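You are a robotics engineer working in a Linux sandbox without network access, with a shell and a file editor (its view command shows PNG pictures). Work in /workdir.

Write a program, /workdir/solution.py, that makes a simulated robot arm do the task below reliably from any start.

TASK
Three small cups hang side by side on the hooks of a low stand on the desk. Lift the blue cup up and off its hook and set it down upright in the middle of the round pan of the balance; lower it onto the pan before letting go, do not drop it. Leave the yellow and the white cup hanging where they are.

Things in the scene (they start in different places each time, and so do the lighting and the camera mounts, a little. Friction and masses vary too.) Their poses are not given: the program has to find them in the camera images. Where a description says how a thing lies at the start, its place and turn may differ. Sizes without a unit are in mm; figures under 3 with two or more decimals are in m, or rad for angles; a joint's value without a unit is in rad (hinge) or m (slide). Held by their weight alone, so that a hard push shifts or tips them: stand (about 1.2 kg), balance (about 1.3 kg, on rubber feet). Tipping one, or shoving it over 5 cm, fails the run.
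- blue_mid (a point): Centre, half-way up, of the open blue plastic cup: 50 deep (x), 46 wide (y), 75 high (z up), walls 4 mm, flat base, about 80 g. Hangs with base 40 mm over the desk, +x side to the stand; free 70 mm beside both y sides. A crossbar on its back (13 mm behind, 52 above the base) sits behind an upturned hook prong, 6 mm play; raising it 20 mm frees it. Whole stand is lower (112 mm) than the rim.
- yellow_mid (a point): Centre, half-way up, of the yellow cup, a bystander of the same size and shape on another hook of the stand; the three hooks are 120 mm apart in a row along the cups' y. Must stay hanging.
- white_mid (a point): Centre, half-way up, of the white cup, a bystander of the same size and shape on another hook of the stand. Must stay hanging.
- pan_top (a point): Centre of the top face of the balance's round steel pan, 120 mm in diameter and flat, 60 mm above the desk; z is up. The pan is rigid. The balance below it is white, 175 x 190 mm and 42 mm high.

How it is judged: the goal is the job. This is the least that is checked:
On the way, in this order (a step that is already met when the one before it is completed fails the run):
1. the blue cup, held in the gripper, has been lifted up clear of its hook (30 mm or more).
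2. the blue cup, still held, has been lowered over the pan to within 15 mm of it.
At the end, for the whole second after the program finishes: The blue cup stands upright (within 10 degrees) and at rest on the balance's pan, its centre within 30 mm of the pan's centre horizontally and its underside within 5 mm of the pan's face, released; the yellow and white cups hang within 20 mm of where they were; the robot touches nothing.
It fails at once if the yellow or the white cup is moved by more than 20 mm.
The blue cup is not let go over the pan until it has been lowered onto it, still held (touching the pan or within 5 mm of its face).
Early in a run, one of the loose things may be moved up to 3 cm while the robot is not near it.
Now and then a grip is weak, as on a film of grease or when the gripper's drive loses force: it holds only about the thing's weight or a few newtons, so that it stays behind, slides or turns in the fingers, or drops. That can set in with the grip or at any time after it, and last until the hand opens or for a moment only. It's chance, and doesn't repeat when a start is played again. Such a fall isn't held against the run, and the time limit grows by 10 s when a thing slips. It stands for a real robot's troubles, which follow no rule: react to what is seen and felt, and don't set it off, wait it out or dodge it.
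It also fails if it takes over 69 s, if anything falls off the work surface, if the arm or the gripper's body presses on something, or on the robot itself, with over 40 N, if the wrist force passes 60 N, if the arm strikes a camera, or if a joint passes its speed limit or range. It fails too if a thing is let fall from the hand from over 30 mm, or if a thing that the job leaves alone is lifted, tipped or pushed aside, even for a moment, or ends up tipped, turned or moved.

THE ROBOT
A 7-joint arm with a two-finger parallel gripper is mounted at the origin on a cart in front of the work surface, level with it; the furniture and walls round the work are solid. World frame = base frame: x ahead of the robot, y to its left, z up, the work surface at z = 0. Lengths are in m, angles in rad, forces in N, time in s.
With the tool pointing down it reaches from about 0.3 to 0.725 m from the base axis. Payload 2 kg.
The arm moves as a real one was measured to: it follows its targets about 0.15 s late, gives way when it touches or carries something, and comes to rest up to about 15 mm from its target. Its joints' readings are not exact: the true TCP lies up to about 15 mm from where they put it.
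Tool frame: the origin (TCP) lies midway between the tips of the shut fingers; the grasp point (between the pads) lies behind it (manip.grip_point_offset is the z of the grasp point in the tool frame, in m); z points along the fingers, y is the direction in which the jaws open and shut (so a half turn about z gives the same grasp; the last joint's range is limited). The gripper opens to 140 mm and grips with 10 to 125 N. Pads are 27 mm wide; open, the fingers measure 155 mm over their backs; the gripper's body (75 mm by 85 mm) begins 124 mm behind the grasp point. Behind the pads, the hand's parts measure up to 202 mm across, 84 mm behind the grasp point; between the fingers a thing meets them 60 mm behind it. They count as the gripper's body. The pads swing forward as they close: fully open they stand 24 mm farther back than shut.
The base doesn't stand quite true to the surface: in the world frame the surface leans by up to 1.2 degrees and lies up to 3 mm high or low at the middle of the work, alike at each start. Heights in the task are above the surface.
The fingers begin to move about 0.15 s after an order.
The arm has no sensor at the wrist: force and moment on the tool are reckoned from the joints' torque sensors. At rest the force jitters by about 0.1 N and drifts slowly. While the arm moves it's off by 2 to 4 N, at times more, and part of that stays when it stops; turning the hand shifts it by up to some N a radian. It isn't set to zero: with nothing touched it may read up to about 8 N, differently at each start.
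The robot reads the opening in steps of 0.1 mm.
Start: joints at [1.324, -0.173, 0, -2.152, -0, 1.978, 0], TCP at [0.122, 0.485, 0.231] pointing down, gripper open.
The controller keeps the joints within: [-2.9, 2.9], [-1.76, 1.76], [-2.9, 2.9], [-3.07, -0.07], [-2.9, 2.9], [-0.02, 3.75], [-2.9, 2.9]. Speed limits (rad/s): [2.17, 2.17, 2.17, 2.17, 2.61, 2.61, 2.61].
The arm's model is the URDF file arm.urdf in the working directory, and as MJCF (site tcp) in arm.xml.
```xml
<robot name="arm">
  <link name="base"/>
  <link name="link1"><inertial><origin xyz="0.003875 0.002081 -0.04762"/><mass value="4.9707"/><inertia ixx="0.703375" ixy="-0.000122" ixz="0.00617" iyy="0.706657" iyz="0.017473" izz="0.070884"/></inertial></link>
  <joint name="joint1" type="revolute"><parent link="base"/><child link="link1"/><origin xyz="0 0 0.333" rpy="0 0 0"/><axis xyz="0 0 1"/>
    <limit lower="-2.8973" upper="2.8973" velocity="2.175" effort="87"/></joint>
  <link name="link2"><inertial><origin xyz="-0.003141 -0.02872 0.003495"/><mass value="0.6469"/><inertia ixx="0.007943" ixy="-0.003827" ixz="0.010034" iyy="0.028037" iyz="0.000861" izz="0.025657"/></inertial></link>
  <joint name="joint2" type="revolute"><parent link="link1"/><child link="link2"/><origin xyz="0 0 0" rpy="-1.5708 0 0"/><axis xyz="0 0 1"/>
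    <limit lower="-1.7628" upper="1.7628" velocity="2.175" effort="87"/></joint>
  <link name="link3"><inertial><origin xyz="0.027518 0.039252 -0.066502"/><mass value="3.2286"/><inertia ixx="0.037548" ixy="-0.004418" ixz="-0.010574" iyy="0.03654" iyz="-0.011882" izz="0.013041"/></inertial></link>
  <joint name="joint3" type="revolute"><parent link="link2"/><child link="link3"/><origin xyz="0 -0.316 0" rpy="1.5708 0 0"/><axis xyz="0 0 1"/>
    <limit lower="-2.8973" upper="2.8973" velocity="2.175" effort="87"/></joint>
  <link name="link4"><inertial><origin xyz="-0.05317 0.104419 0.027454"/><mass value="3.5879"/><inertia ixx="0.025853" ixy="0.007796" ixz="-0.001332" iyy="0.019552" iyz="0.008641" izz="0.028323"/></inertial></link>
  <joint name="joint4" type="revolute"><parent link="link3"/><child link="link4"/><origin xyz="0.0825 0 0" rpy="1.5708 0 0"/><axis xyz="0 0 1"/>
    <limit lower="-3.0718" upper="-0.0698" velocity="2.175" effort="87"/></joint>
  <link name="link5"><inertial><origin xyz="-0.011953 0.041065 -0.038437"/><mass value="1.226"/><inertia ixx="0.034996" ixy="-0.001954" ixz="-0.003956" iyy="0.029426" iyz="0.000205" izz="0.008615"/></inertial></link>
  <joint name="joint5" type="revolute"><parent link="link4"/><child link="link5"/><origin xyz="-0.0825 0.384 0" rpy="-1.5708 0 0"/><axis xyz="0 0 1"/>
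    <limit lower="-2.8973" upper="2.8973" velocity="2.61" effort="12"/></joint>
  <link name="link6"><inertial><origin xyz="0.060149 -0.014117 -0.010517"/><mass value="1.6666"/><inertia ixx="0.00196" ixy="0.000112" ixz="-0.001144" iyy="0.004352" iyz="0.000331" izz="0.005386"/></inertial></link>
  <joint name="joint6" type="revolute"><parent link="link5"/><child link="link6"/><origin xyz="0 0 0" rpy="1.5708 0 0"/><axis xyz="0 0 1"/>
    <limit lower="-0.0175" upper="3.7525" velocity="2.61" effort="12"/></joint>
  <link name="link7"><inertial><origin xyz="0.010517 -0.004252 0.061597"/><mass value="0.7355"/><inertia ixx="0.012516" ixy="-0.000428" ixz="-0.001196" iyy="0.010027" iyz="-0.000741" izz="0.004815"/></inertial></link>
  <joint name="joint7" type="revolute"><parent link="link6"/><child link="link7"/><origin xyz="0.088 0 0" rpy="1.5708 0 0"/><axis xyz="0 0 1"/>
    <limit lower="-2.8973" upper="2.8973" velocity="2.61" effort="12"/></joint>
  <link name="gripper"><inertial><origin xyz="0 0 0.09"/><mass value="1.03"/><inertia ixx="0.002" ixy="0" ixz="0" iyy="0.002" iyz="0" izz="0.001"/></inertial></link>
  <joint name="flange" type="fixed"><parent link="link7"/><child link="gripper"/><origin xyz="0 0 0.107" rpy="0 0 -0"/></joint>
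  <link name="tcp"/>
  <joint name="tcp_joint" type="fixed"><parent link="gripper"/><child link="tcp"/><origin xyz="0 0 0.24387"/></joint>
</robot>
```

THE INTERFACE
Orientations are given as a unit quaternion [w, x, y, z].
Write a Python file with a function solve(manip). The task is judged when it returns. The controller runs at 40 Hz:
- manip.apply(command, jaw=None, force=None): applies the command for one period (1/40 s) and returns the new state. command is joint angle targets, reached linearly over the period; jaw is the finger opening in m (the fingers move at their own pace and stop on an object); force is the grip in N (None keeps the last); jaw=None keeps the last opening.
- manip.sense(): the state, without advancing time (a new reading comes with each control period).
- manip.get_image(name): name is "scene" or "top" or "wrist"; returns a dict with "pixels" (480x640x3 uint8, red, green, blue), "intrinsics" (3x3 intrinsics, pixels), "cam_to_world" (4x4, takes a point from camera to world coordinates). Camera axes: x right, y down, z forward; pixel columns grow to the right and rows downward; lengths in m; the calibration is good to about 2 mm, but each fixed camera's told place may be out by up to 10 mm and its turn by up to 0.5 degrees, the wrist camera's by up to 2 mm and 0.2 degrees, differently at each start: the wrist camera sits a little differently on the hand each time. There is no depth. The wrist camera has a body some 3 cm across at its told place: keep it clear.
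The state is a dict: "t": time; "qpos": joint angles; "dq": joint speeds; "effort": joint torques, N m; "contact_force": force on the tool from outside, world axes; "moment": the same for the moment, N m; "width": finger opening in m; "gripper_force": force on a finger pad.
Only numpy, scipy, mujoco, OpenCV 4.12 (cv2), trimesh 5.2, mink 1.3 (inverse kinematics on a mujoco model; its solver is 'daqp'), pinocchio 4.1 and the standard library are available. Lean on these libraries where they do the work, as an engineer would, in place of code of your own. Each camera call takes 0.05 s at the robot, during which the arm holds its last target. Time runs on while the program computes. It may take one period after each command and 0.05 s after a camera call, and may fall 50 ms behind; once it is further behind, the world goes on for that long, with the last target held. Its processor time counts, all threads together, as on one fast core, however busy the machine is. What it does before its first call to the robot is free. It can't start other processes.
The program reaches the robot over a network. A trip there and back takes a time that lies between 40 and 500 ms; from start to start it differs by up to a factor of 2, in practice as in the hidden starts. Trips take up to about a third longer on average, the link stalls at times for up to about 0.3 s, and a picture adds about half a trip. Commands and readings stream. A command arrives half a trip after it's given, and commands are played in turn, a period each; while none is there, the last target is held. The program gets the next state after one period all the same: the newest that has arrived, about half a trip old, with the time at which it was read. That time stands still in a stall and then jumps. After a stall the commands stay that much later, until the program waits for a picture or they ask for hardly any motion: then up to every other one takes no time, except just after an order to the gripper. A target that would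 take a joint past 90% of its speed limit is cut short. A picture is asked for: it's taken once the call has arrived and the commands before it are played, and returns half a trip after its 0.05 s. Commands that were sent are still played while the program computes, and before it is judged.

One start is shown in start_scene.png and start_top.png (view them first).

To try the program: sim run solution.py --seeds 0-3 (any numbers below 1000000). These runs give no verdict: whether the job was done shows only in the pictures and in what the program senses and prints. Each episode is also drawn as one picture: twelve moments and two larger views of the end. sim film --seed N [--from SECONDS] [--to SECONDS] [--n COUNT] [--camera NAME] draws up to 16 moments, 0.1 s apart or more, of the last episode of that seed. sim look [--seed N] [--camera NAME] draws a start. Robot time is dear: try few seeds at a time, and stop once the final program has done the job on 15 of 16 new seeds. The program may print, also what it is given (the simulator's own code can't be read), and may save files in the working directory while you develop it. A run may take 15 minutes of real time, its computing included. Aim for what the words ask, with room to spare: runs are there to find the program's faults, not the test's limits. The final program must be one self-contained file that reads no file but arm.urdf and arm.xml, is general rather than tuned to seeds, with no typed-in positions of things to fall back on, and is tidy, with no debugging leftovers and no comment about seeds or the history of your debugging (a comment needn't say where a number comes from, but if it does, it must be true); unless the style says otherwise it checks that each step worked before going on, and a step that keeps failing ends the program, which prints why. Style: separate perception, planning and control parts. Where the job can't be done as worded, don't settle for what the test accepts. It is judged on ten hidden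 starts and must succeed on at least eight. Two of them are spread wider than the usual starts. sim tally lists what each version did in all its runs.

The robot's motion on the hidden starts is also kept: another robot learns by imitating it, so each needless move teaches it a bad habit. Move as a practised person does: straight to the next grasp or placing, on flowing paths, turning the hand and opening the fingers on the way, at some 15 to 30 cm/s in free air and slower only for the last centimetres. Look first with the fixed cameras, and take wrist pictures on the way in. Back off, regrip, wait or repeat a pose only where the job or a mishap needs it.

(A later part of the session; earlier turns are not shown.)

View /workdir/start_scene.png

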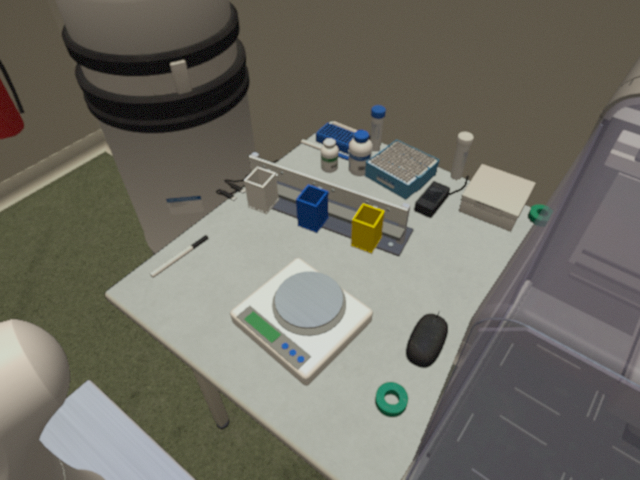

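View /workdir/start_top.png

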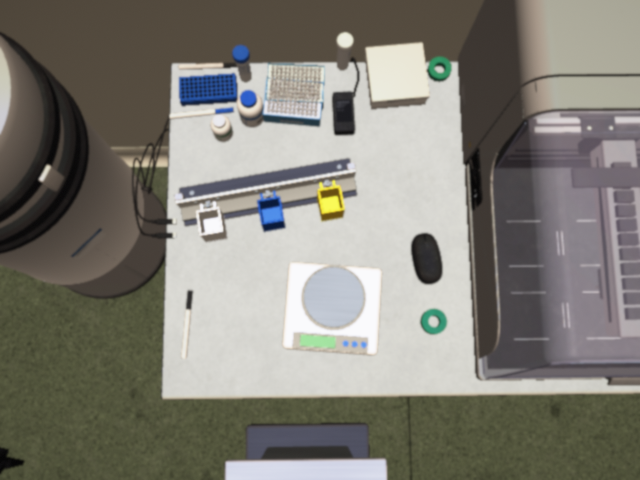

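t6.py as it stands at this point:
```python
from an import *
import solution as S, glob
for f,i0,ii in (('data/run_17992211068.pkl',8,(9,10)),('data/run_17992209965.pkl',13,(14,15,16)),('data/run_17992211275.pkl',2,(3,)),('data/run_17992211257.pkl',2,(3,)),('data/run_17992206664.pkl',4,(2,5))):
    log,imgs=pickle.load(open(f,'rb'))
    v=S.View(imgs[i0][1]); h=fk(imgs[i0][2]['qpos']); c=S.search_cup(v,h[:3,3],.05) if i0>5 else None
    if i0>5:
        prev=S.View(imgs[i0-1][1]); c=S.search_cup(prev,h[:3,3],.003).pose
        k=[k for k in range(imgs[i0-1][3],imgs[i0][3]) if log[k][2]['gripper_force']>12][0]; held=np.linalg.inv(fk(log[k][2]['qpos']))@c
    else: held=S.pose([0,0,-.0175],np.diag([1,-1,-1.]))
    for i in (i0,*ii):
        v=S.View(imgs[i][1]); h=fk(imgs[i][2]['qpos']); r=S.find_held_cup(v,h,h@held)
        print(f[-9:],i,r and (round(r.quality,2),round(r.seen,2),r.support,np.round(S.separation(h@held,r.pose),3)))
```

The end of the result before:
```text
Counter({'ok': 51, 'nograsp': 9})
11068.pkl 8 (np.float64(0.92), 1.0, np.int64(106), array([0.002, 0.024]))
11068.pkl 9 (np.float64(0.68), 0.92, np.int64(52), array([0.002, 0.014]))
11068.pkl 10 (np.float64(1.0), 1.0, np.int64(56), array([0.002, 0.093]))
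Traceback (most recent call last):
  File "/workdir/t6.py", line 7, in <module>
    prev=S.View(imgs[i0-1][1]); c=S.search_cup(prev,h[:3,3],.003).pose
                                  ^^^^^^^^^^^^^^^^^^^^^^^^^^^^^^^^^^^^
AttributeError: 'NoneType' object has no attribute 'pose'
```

```bash
cd /workdir; sed -i 's/13,(14,15,16)/11,(12,13,14)/' t6.py; python t6.py; cat solution.py
```

```text
11068.pkl 8 (np.float64(0.92), 1.0, np.int64(106), array([0.002, 0.024]))
11068.pkl 9 (np.float64(0.68), 0.92, np.int64(52), array([0.002, 0.014]))
11068.pkl 10 (np.float64(1.0), 1.0, np.int64(56), array([0.002, 0.093]))
09965.pkl 11 (np.float64(0.9), 1.0, np.int64(102), array([0.002, 0.024]))
09965.pkl 12 (np.float64(0.68), 0.88, np.int64(50), array([0.002, 0.021]))
09965.pkl 13 (np.float64(0.69), 0.88, np.int64(51), array([0.002, 0.022]))
09965.pkl 14 (np.float64(0.68), 0.87, np.int64(48), array([0.002, 0.022]))
11275.pkl 2 (np.float64(0.82), 0.83, np.int64(93), array([0.001, 0.006]))
11275.pkl 3 (np.float64(0.89), 0.88, np.int64(121), array([0.024, 0.06 ]))
11257.pkl 2 (np.float64(0.9), 0.9, np.int64(126), array([0.001, 0.004]))
11257.pkl 3 (np.float64(0.92), 1.0, np.int64(147), array([0.025, 0.006]))
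06664.pkl 4 (np.float64(0.86), 1.0, np.int64(123), array([0.   , 0.002]))
06664.pkl 2 (np.float64(0.92), 1.0, np.int64(154), array([0.043, 0.022]))
06664.pkl 5 (np.float64(0.89), 0.96, np.int64(132), array([0.001, 0.003]))
"""Lift the blue cup off its hook and stand it in the middle of the balance's pan.

Parts: perception (edge fits of the known shapes), planning (hand poses and timed
paths), control (streaming those paths to the compliant arm) and the task itself.
Poses are 4x4 matrices in the world frame. A cup's frame lies at its centre.
"""
from collections import deque
from dataclasses import dataclass, replace
from functools import cached_property
from itertools import combinations, product

import cv2
import mink
import mujoco
import numpy as np
from scipy.interpolate import BSpline
from scipy.spatial.transform import Rotation

cv2.setNumThreads(1)

DT = 1 / 40
UP = np.array([0.0, 0.0, 1.0])

CUP_HALF = np.array([0.025, 0.023, 0.0375])
CUP_WALL = 0.004
HANG_HEIGHT = 0.040 + CUP_HALF[2]
HOOK_PITCH = 0.120
PAN_HEIGHT = 0.060
PAN_FACE_RADIUS = 0.0588                      # where the bright face ends in a picture
COLLAR_RADIUS, COLLAR_DROP = 0.0653, 0.014    # dark ring on the balance, under the pan


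class Failure(Exception):
    """The job cannot go on; the message says why."""


class Mishap(Exception):
    """A step went wrong in a way that a fresh grasp may put right."""


def pose(position, rotation=np.eye(3)):
    result = np.eye(4)
    result[:3, :3], result[:3, 3] = rotation, position
    return result


def shifted(frame, offset):
    return pose(frame[:3, 3] + offset, frame[:3, :3])


def transform(frame, points):
    return points @ frame[:3, :3].T + frame[:3, 3]


def turn(vector):
    return Rotation.from_rotvec(vector).as_matrix()


def turn_between(start, end):
    return Rotation.from_matrix(end[:3, :3] @ start[:3, :3].T).as_rotvec()


def unit(vector):
    return vector / np.linalg.norm(vector)


def level(vector):
    return vector * [1, 1, 0]


def tilt(frame):
    return np.arccos(np.clip(frame[2, 2], -1, 1))


def separation(first, second):
    """Distance and angle between two poses."""
    return np.linalg.norm(first[:3, 3] - second[:3, 3]), np.linalg.norm(turn_between(first, second))


# ---------------------------------------------------------------- perception

class View:
    """One picture with its camera, its colours scaled so that black is 0 and white about 1."""

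    def __init__(self, image):
        rgb = cv2.GaussianBlur(image["pixels"].astype(np.float32), (3, 3), 0.7)
        sample = rgb[::6, ::6].reshape(-1, 3)
        black, white = np.percentile(sample, 0.3), np.percentile(sample, 90, axis=0)
        self.red, self.green, self.blue = [(channel - float(black)) / float(bright - black)
                                           for channel, bright in zip(cv2.split(rgb), white)]
        self.camera = np.asarray(image["cam_to_world"])
        self.eye = self.camera[:3, 3]
        self.matrix = np.asarray(image["intrinsics"]) @ np.linalg.inv(self.camera)[:3]

    @cached_property
    def grey(self):
        return (self.red + self.green + self.blue) / 3

    @cached_property
    def blueness(self):
        return self.blue - self.red

    @cached_property
    def blue_mask(self):
        return ((self.blueness > 0.38 * self.blue) & (self.green < 0.8 * self.blue)
                & (self.blueness > 0.10)).astype(np.uint8)

    @cached_property
    def yellow_mask(self):
        return ((self.blue < 0.6 * self.green) & (self.red > 0.92 * self.green)
                & (self.green > 0.6 * self.red) & (self.red > 0.25)).astype(np.uint8)

    @cached_property
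    def hidden(self):
        """1 on and beside the black fingers."""
        dark = (np.maximum(self.blue, self.green) < 0.10).astype(np.uint8)
        return cv2.dilate(dark, np.ones((7, 7), np.uint8))

    def project(self, points):
        image = points @ self.matrix[:, :3].T + self.matrix[:, 3]
        return image[..., :2] / image[..., 2:]

    def pixel_gradient(self, points, directions):
        """How far each point's image moves along its image direction, per metre."""
        depth = points @ self.matrix[2, :3] + self.matrix[2, 3]
        along = np.sum(self.project(points) * directions, axis=1)
        return (directions @ self.matrix[:2, :3] - along[:, None] * self.matrix[2, :3]) / depth[:, None]

    def on_plane(self, pixel, height):
        ray = np.linalg.solve(self.matrix[:, :3], [*pixel, 1.0])
        return self.eye + ray * (height - self.eye[2]) / ray[2]

    def shows(self, points):
        u, v = self.project(points).round().astype(int).T
        rows, columns = self.grey.shape
        inside = (u > 3) & (u < columns - 4) & (v > 3) & (v < rows - 4)
        return inside & (self.hidden[v.clip(0, rows - 1), u.clip(0, columns - 1)] == 0)

    def blobs(self, mask, min_area=150):
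        """(centroid, mask) of each sizeable patch."""
        count, labels, stats, centroids = cv2.connectedComponentsWithStats(mask)
        return [(centroids[i], labels == i) for i in range(1, count)
                if stats[i, cv2.CC_STAT_AREA] >= min_area]

    def match_edges(self, channel, points, tangents, brighter, reach):
        """Search across each model edge for the step down from its brighter side.

        Returns the image normals, the pixel offsets of the steps along them, and
        whether a clear step was there.
        """
        pixels = self.project(points)
        along = self.project(points + 1e-3 * tangents) - pixels
        normals = along[:, ::-1] * [1, -1] / (np.linalg.norm(along, axis=1)[:, None] + 1e-9)
        side = np.sum((self.project(points + 1e-3 * brighter) - pixels) * normals, axis=1)
        normals[side > 0] *= -1
        steps = np.arange(-reach - 2, reach + 3)
        grid = (pixels[:, None] + steps[:, None] * normals[:, None]).astype(np.float32)
        profile = cv2.remap(channel, grid, None, cv2.INTER_LINEAR, borderMode=cv2.BORDER_REPLICATE)
        fall = profile[:, :-2] - profile[:, 2:]
        before, here, after = fall[:, :-2], fall[:, 1:-1], fall[:, 2:]
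        peaks = here * (here >= before) * (here >= after) * np.exp(-(steps[2:-2] / reach) ** 2)
        best = np.arange(len(points)), peaks.argmax(axis=1)
        bend = np.minimum(before[best] - 2 * here[best] + after[best], -1e-6)
        offsets = steps[2:-2][best[1]] + np.clip(0.5 * (before[best] - after[best]) / bend, -1, 1)
        return normals, offsets, (peaks[best] > 0) & (here[best] > 0.05)


@dataclass
class Fit:
    pose: np.ndarray
    quality: float    # share of the model's visible edge points that lie on an image edge
    seen: float       # share of its edge points that are in view
    support: int      # points on an image edge, less those that are not

    @property
    def good(self):
        return self.quality > 0.6 and self.seen > 0.45


def fit_edges(view, edges, start, slack, reaches=(10, 6, 4, 3, 3)):
    """Refine a pose until the model's edges lie on the picture's.

    edges(view, pose) lists (channel, points, tangents, brighter side) in the world;
    slack is the expected error of the start along and about the world's axes.
    """
    frame = start
    for reach in reaches:
        rows, offsets, found, total = [], [], [], 0
        for channel, points, tangents, brighter in edges(view, frame):
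            total += len(points)
            keep = view.shows(points)
            if not keep.any():
                continue
            points = points[keep]
            normals, offset, ok = view.match_edges(channel, points, tangents[keep], brighter[keep], reach)
            gradient = view.pixel_gradient(points, normals)
            rows.append(np.hstack([gradient, np.cross(points - frame[:3, 3], gradient)]))
            offsets.append(offset)
            found.append(ok)
        if not rows:
            return Fit(start, 0.0, 0.0, 0)
        rows, offsets, found = np.vstack(rows), np.concatenate(offsets), np.concatenate(found)
        drift = np.r_[frame[:3, 3] - start[:3, 3], turn_between(start, frame)]
        prior = 4 / np.square(slack)
        step = np.zeros(6)
        for scale in (reach, reach / 2.5, reach / 5):
            weighted = rows.T * found / (1 + ((offsets - rows @ step) / scale) ** 2)
            step = np.linalg.solve(weighted @ rows + np.diag(prior), weighted @ offsets - prior * drift)
        frame = pose(frame[:3, 3] + step[:3], turn(step[3:]) @ frame[:3, :3])
    on_edge = found & (np.abs(offsets - rows @ step) < 1.3)
    return Fit(frame, on_edge.mean(), len(found) / total, 2 * on_edge.sum() - len(on_edge))


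def best_fit(fits):
    return max((fit for fit in fits if fit.good), key=lambda fit: fit.support, default=None)


def box_edges(half, centre_z=0.0):
    """Points on a box's edges, their tangents and the two face normals that meet there."""
    axes, samples = np.eye(3), []
    for (i, j), a, b in product(combinations(range(3), 2), (1, -1), (1, -1)):
        tangent = axes[3 - i - j]
        for share in np.linspace(-0.85, 0.85, 14):
            point = (a * axes[i] + b * axes[j] + share * tangent) * half + centre_z * UP
            samples.append((point, tangent, a * axes[i], b * axes[j]))
    return np.array(samples).transpose(1, 0, 2)


CAVITY_HALF = CUP_HALF - [CUP_WALL, CUP_WALL, CUP_WALL / 2]
CUP_OUTSIDE = box_edges(CUP_HALF)
CUP_INSIDE = box_edges(CAVITY_HALF, CUP_WALL / 2)
CUP_CORNERS = np.array(list(product((1, -1), repeat=3))) * CUP_HALF


def underside(cup):
    return transform(cup, CUP_CORNERS)[:, 2].min()


def cup_edges(view, cup):
    """The cup's outline, and its creases where a face lit from above meets a shaded one."""
    eye, up = transform(np.linalg.inv(cup), view.eye), cup[2, :3]

    def facing(points, normals):
        return np.sum((eye - points) * normals, axis=1) > 0

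    points, tangents, first, second = CUP_OUTSIDE
    sees_first, sees_second = facing(points, first), facing(points, second)
    outline = sees_first != sees_second
    groups = [(view.blueness, points[outline], tangents[outline], -(first + second)[outline])]

    def add_creases(points, tangents, visible, first, second, into_first, into_second):
        contrast = (first - second) @ up
        keep = visible & (np.abs(contrast) > 0.5)
        brighter = np.where(contrast[:, None] > 0, into_first, into_second)
        groups.append((view.blue, points[keep], tangents[keep], brighter[keep]))

    add_creases(points, tangents, sees_first & sees_second, first, second, -second, -first)
    if eye[2] > CUP_HALF[2]:
        points, tangents, first, second = CUP_INSIDE
        at_rim = second[:, 2] > 0
        add_creases(points, tangents, at_rim, -first, second, -first, first)
        exits = points + (eye - points) * ((CUP_HALF[2] - points[:, 2]) / (eye[2] - points[:, 2]))[:, None]
        in_opening = np.all(np.abs(exits[:, :2]) < CAVITY_HALF[:2] - 0.002, axis=1)
        add_creases(points, tangents, ~at_rim & in_opening, -first, -second, -second, -first)
    rotation = cup[:3, :3]
    return [(channel, transform(cup, points), tangents @ rotation.T, brighter @ rotation.T)
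            for channel, points, tangents, brighter in groups]


def cup_outline(view, cup):
    return cv2.convexHull(view.project(transform(cup, CUP_CORNERS)).astype(np.float32))


def overlap(view, cup, patch):
    """Intersection over union of the cup's silhouette and a patch, the fingers left out."""
    drawn = cv2.fillConvexPoly(np.zeros(patch.shape, np.uint8), cup_outline(view, cup).round().astype(np.int32), 1)
    drawn, patch = (drawn > view.hidden), (patch > view.hidden)
    return np.count_nonzero(drawn & patch) / max(np.count_nonzero(drawn | patch), 1)


def cup_at_patch(view, centroid, rotation, height):
    """The cup of that turn and centre height whose silhouette is centred on a pixel."""
    cup = pose(view.on_plane(centroid, height), rotation)
    moments = cv2.moments(cup_outline(view, cup))
    centre = np.array([moments["m10"], moments["m01"]]) / moments["m00"]
    return pose(view.on_plane(2 * centroid - centre, height), rotation)


def find_hanging_cup(view):
    """The blue patch that is cup-shaped and one or two hooks away from the yellow cup."""
    best_score, best = 0.4, None
    for (yellow, _), (blue, patch) in product(view.blobs(view.yellow_mask), view.blobs(view.blue_mask)):
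        row = view.on_plane(yellow, HANG_HEIGHT) - view.on_plane(blue, HANG_HEIGHT)
        misfit = np.abs(np.linalg.norm(row) - HOOK_PITCH * np.array([1, 2])).min()
        if misfit > 0.03:
            continue
        back = np.cross(unit(row), UP)
        back *= np.sign(back[0])
        cup = cup_at_patch(view, blue, np.column_stack([back, np.cross(UP, back), UP]), HANG_HEIGHT)
        score = overlap(view, cup, patch) - 5 * misfit
        if score > best_score:
            best_score, best = score, cup
    return best


def refine_cup(view, expected):
    """Fit the cup that is within a few centimetres of the expected pose."""
    fits = []
    for centroid, patch in view.blobs(view.blue_mask, 800):
        start = cup_at_patch(view, centroid, expected[:3, :3], expected[2, 3])
        if np.linalg.norm(start[:3, 3] - expected[:3, 3]) < 0.08 and overlap(view, start, patch) > 0.4:
            fits.append(fit_edges(view, cup_edges, start, np.array([0.02, 0.02, 0.02, 0.08, 0.08, 0.15])))
    return best_fit(fits)


def find_held_cup(view, hand, expected):
    """Fit the cup in the fingers, where it can only have slid or turned about the jaw axis."""
    steady = fit_edges(view, cup_edges, expected, np.repeat([0.01, 0.03], 3))
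    if steady.good and steady.quality > 0.8:
        return steady
    pivot = transform(hand, -0.015 * UP)
    starts = []
    for slide, angle in product(np.arange(-0.01, 0.055, 0.008), np.radians(np.arange(-45, 46, 15))):
        rotation = turn(angle * hand[:3, 1])
        centre = pivot + rotation @ (expected[:3, 3] + slide * hand[:3, 2] - pivot)
        starts.append(pose(centre, rotation @ expected[:3, :3]))
    starts.sort(key=lambda start: -overlap(view, start, view.blue_mask))
    slipped = [fit_edges(view, cup_edges, start, np.repeat([0.015, 0.12], 3)) for start in starts[:6]]
< truncated lines 343-676 >
...   self.lead = np.zeros(7)
        self.forces = deque([np.array(self.state["contact_force"])], maxlen=4)
        self.jaw = None

    def kinematics(self, joints):
        self.data.qpos[:] = joints
        mujoco.mj_kinematics(self.model, self.data)
        site = self.data.site("tcp")
        return pose(site.xpos, site.xmat.reshape(3, 3))

    @property
    def target(self):
        return self.kinematics(self.joints)

    @property
    def hand(self):
        return self.kinematics(self.state["qpos"])

    @property
    def force(self):
        return np.mean(self.forces, axis=0)

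    def force_watch(self, limit):
        """A test for the force on the tool having changed by more than limit from now."""
        baseline = self.force
        return lambda: np.linalg.norm(self.force - baseline) > limit

    def inverse(self, hand, joints, iterations=2):
        self.config.update(joints)
        self.reach_task.set_target(mink.SE3.from_matrix(hand))
        for _ in range(iterations):
            self.posture_task.set_target(self.config.q * [1, 1, 0.97, 1, 1, 1, 1])
            velocity = mink.solve_ik(self.config, [self.reach_task, self.posture_task], 1.0, "daqp",
                                     1e-8, limits=self.limits)
            self.config.integrate_inplace(velocity, 1.0)
        return self.config.q

    def rehearse(self, path, joints):
        """The joint angles at the path's end, or None if it takes too much of their range or speed."""
        stride = 5
        for hand in path[::-stride][::-1]:
            previous, joints = joints, self.inverse(hand, joints, 3)
            distance, angle = separation(self.kinematics(joints), hand)
            if distance > 0.002 or angle > 0.02 or np.abs(joints - previous).max() > stride * self.MAX_STEP:
                return None
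        return joints

    def _stretch(self, velocity, acceleration):
        self.kinematics(self.joints)
        mujoco.mj_forward(self.model, self.data)
        jacobian, inertial = np.zeros((6, 7)), np.zeros(7)
        mujoco.mj_jacBody(self.model, self.data, jacobian[:3], jacobian[3:], self.flange)
        mujoco.mj_mulM(self.model, self.data, inertial, np.clip(acceleration, -5, 5))
        torque = (inertial + self.JOINT_DAMPER * velocity + self.FRICTION * np.tanh(velocity / 0.008)
                  + jacobian.T @ (self.FLANGE_DAMPER * (jacobian @ velocity)) + self.EXTRA_WEIGHT * jacobian[2])
        return np.linalg.solve(np.diag(self.JOINT_SPRING) + jacobian.T * self.FLANGE_SPRING @ jacobian, torque)

    def _step(self, upcoming):
        stretch = self._stretch((upcoming - self.previous) / (2 * DT),
                                (upcoming - 2 * self.joints + self.previous) / DT ** 2)
        self.lead += 0.6 * (stretch - self.lead)
        self.command = self.command + np.clip(self.joints + self.lead - self.command, -self.MAX_STEP, self.MAX_STEP)
        self.state = self.manip.apply(self.command, jaw=self.jaw, force=self.GRIP_FORCE)
        self.forces.append(np.array(self.state["contact_force"]))
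        self.previous, self.joints = self.joints, upcoming

    def _brake(self):
        step = self.joints - self.previous
        periods = 1 + int(np.abs(step).max() / 0.002)
        for share in np.linspace(1, 0, periods + 1)[1:]:
            self._step(self.joints + share * step)

    def follow(self, path, until=None):
        """Run a path; brake and return False if until() comes true on the way."""
        for hand in path:
            self._step(self.inverse(hand, self.joints))
            if until and until():
                self._brake()
                return False
        self._step(self.joints)
        return True

    def move(self, goal, until=None, **shape):
        return self.follow(timed_path(self.target, goal, **shape), until)

    def wait(self, seconds, until=None):
        """Hold still; return True as soon as until() comes true."""
        for _ in range(round(seconds / DT)):
            self._step(self.joints)
            if until and until():
                return True
        return False

    def look(self, camera):
        view = View(self.manip.get_image(camera))
        self.state = self.manip.sense()
        self.forces.extend([np.array(self.state["contact_force"])] * 2)
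        return view


# ---------------------------------------------------------------------- task

ATTEMPTS = 5
LOOKING_GAP = 0.105      # opening that leaves the camera a free view of the cup
GRASPING_GAP = 0.084
BUMP_FORCE = 10.0
SNAG_FORCE = 14.0
LIGHT_TOUCH, FIRM_TOUCH = 2.5, 6.0
PRESS = 0.005            # how far under the pan's face the cup is aimed


class Job:
    """The sequence of steps, and what is known so far of the cup, its hook and the pan."""

    def __init__(self, manip):
        self.arm = Arm(manip)
        self.grip_offset = manip.grip_point_offset
        self.cup = self.hook = self.pan = None
        self.held = None          # the cup's pose in the tool frame
        self.hook_checked = self.pan_checked = False    # measured by the wrist camera
        self.pan_in_view = False                        # measured in the latest picture

    def run(self):
        self.survey()
        for _ in range(ATTEMPTS):
            try:
                self.grip(self.approach())
                self.lift()
                self.carry()
                self.lower()
                self.release()
                return
            except Mishap as mishap:
                print(f"Grasping afresh: {mishap}.")
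                self.open_fingers()
        raise Failure(f"the cup is not on the pan after {ATTEMPTS} attempts")

    @property
    def hanging(self):
        return is_hanging(self.cup, self.hook)

    @property
    def up(self):
        """The desk's normal in the arm's slightly skewed frame, as the hanging cup shows it."""
        return self.hook[:3, 2]

    def fingers_empty(self):
        return self.arm.state["width"] < 0.030

    def grip_is_firm(self):
        return self.arm.state["gripper_force"] > Arm.GRIP_FORCE / 2

    def open_fingers(self):
        width = max(self.arm.state["width"], 2 * CUP_HALF[1])
        self.arm.jaw = max(GRASPING_GAP, width + 0.02)
        if not self.arm.wait(2.0, lambda: self.arm.state["width"] > width + 0.004):
            raise Failure("the fingers do not open")

    def survey(self):
        """Find the cup and the pan with the fixed cameras."""
        for camera in ("top", "scene", "top"):
            view = self.arm.look(camera)
            if self.cup is None:
                self.cup = self.hook = find_hanging_cup(view)
            if self.pan is None:
                pan = find_pan(view, np.array([0.5, 0, PAN_HEIGHT]), 0.35)    # all of the arm's reach
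                self.pan = None if pan is None else view.on_plane(view.project(pan), PAN_HEIGHT)
            if self.cup is not None and self.pan is not None:
                return
        raise Failure(f"the fixed cameras do not show the {'blue cup' if self.cup is None else 'pan'}")

    def update_pan(self, view):
        pan = find_pan(view, self.pan, 0.08)
        self.pan_in_view = pan is not None
        if self.pan_in_view:
            self.pan, self.pan_checked = pan, True

    def sight_cup(self):
        """Update the loose cup from a wrist picture; return whether it was seen well enough to grasp."""
        view = self.arm.look("wrist")
        fit = refine_cup(view, self.cup)
        if not self.hook_checked:
            if fit is not None:
                self.pan = self.pan + fit.pose[:3, 3] - self.hook[:3, 3]
                self.cup = self.hook = fit.pose
                self.hook_checked = fit.seen > 0.7
            return self.hook_checked
        self.update_pan(view)
        if fit is None or fit.quality < 0.75 or not is_hanging(fit.pose, self.hook):
            desk = self.hook[2, 3] - HANG_HEIGHT - self.up @ level(self.cup[:3, 3] - self.hook[:3, 3])
            fit = search_cup(view, self.cup[:3, 3], desk) or fit
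        if fit is not None and fit.seen > 0.75 and fit.quality > 0.7:
            self.cup = fit.pose
            return True
        patches = blue_patches_near(view, self.cup[:3, 3])
        if patches:
            self.cup = pose(patches[0][0], self.cup[:3, :3])
        return False

    def choose_grasp(self):
        """The best grasp that the hand can reach, or None."""
        if self.hanging:
            return top_grasp(self.cup, self.grip_offset)
        return plan_regrasp(self.arm, self.cup, self.hook, self.pan)

    def approach(self):
        """Bring the open hand in line with the cup, as the wrist camera sees it; return the grasp."""
        arm = self.arm
        if not self.hook_checked:
            arm.jaw = LOOKING_GAP
            arm.follow(arrival_path(arm.target, backed_off(self.choose_grasp(), STANDOFF)))
        viewpoints = [(0.0, 0.0, 0.17), (-0.04, 0.04, 0.20), (0.03, -0.04, 0.27)]    # from the cup, on the desk
        for _ in range(7):
            seen = self.sight_cup()
            grasp = self.choose_grasp() if seen else None
            if grasp is None:
                if not viewpoints:
                    break
                arm.jaw = LOOKING_GAP
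                arm.follow(arrival_path(arm.target, overlooking(level(self.cup[:3, 3]) + viewpoints.pop(0), arm.target)))
            elif in_line(arm.target, grasp, 0.06 if self.hanging else 0.015):
                return grasp
            else:
                arm.follow(arrival_path(arm.target, backed_off(grasp, STANDOFF)))
        raise Failure("the cup lies in a place or attitude from which the hand cannot stand it up" if seen
                      else "the wrist camera gets no clear view of the blue cup")

    def grip(self, grasp):
        arm = self.arm
        arm.jaw = GRASPING_GAP
        distance = separation(arm.target, grasp)[0]
        via = [backed_off(grasp, share * min(distance, STANDOFF))[:3, 3] for share in (0.85, 0.6)]
        gentle = (0.008, 0.06) if self.hanging else (0.035, 0.04)
        if not arm.move(grasp, arm.force_watch(BUMP_FORCE), via=via, speed=0.2, gentle_end=gentle):
            arm.move(backed_off(grasp, STANDOFF))
            raise Mishap("the fingers bumped into something")
        arm.jaw = 0.0
        arm.wait(1.5, lambda: self.grip_is_firm() or self.fingers_empty())
        if self.fingers_empty() or not self.grip_is_firm():
            raise Mishap("the fingers got no firm grip")
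        self.held = np.linalg.inv(arm.hand) @ self.cup

    def check_held(self):
        self.cup = self.arm.hand @ self.held
        if self.fingers_empty():
            raise Mishap("the cup slipped out of the fingers")

    def sight_held_cup(self):
        """Update the held cup and the pan from a wrist picture; return whether the cup has slipped."""
        for _ in range(2):
            self.check_held()
            view = self.arm.look("wrist")
            self.check_held()
            self.update_pan(view)
            expected = self.cup
            fit = find_held_cup(view, self.arm.hand, expected)
            if fit is not None:
                self.cup, self.held = fit.pose, np.linalg.inv(self.arm.hand) @ fit.pose
                distance, angle = separation(expected, fit.pose)
                return distance > 0.004 or angle > 0.07
        return True

    def lift(self):
        """Raise the cup clear of what it rests on, or put it back if the grip does not hold."""
        arm, rest = self.arm, self.cup
        path = lift_path(arm.target, rest, self.hook, self.pan)
        lifted = arm.follow(path, arm.force_watch(SNAG_FORCE))
        slipping = self.sight_held_cup()
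        if slipping and self.cup[2, 3] - rest[2, 3] > path[-1][2, 3] - path[0][2, 3] - 0.010:
            slipping = self.sight_held_cup()    # a small slip is harmless if it has stopped
        if lifted and not slipping and self.grip_is_firm():
            return
        arm.move(rest @ np.linalg.inv(self.held), arm.force_watch(BUMP_FORCE), speed=0.1, gentle_end=(0.025, 0.04))
        self.cup = rest
        raise Mishap("the cup slipped in the fingers" if lifted else "the cup snagged")

    def carry(self):
        """Bring the cup upright over the pan, and check both in a wrist picture."""
        for _ in range(3):
            path = plan_carry(self.arm, self.arm.joints, self.held, self.hook, self.pan)
            if path is None:
                raise Failure("the arm cannot bring the cup upright over the pan")
            snagged = self.arm.force_watch(SNAG_FORCE)
            self.arm.follow(path, lambda: self.fingers_empty() or snagged())
            self.sight_held_cup()
            aside = np.linalg.norm(level(self.cup[:3, 3] - self.pan))
            room = underside(self.cup) - self.pan[2]
            if self.pan_checked and tilt(self.cup) < 0.15 and aside < (0.04 if room > 0.015 else 0.008):
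                return
        if not self.pan_checked or aside > 0.02:
            raise Failure("the cup cannot be brought over the middle of the pan")

    def lower(self):
        """Lower the cup until the pan is felt, or the cup is seen to stand on it."""
        arm = self.arm
        unloaded, bumped = arm.force[2], arm.force_watch(BUMP_FORCE)

        def seen_down():
            return self.pan_in_view and underside(arm.hand @ self.held) - self.pan[2] < 0.002

        def felt_down():
            return arm.force[2] - unloaded > (LIGHT_TOUCH if seen_down() else FIRM_TOUCH)

        for _ in range(4):
            goal = standing_on(self.pan - PRESS * self.up, self.up, self.cup) @ np.linalg.inv(self.held)
            above = goal[:3, 3] + 0.6 * max(arm.target[2, 3] - goal[2, 3], 0) * UP
            arm.move(goal, lambda: bumped() or self.fingers_empty(), via=[above], speed=0.1,
                     gentle_end=(0.008, 0.025))
            if arm.wait(0.8, felt_down):
                return
            slipped = self.sight_held_cup()
            if seen_down():
                return
            if not (slipped or self.pan_in_view):
                self.pan = self.pan - PRESS * self.up
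        raise Failure("the cup does not come to rest on the pan")

    def release(self):
        """Let go, draw the hand away and check that the cup stands in the middle of the pan."""
        self.check_held()
        self.open_fingers()
        self.arm.move(shifted(self.arm.target, RETREAT * self.up), speed=0.2)
        view = self.arm.look("wrist")
        fit = refine_cup(view, self.cup)
        self.update_pan(view)
        if fit is None or tilt(fit.pose) > 0.15:
            raise Mishap("the cup is not seen upright on the pan")
        aside = np.linalg.norm(level(fit.pose[:3, 3] - self.pan))
        if aside > 0.015:
            raise Mishap("the cup stands off the middle of the pan")
        print(f"Done: the blue cup stands {1000 * aside:.0f} mm from the middle of the pan.")


def solve(manip):
    try:
        Job(manip).run()
    except Failure as failure:
        print(f"Stopped: {failure}.")
```

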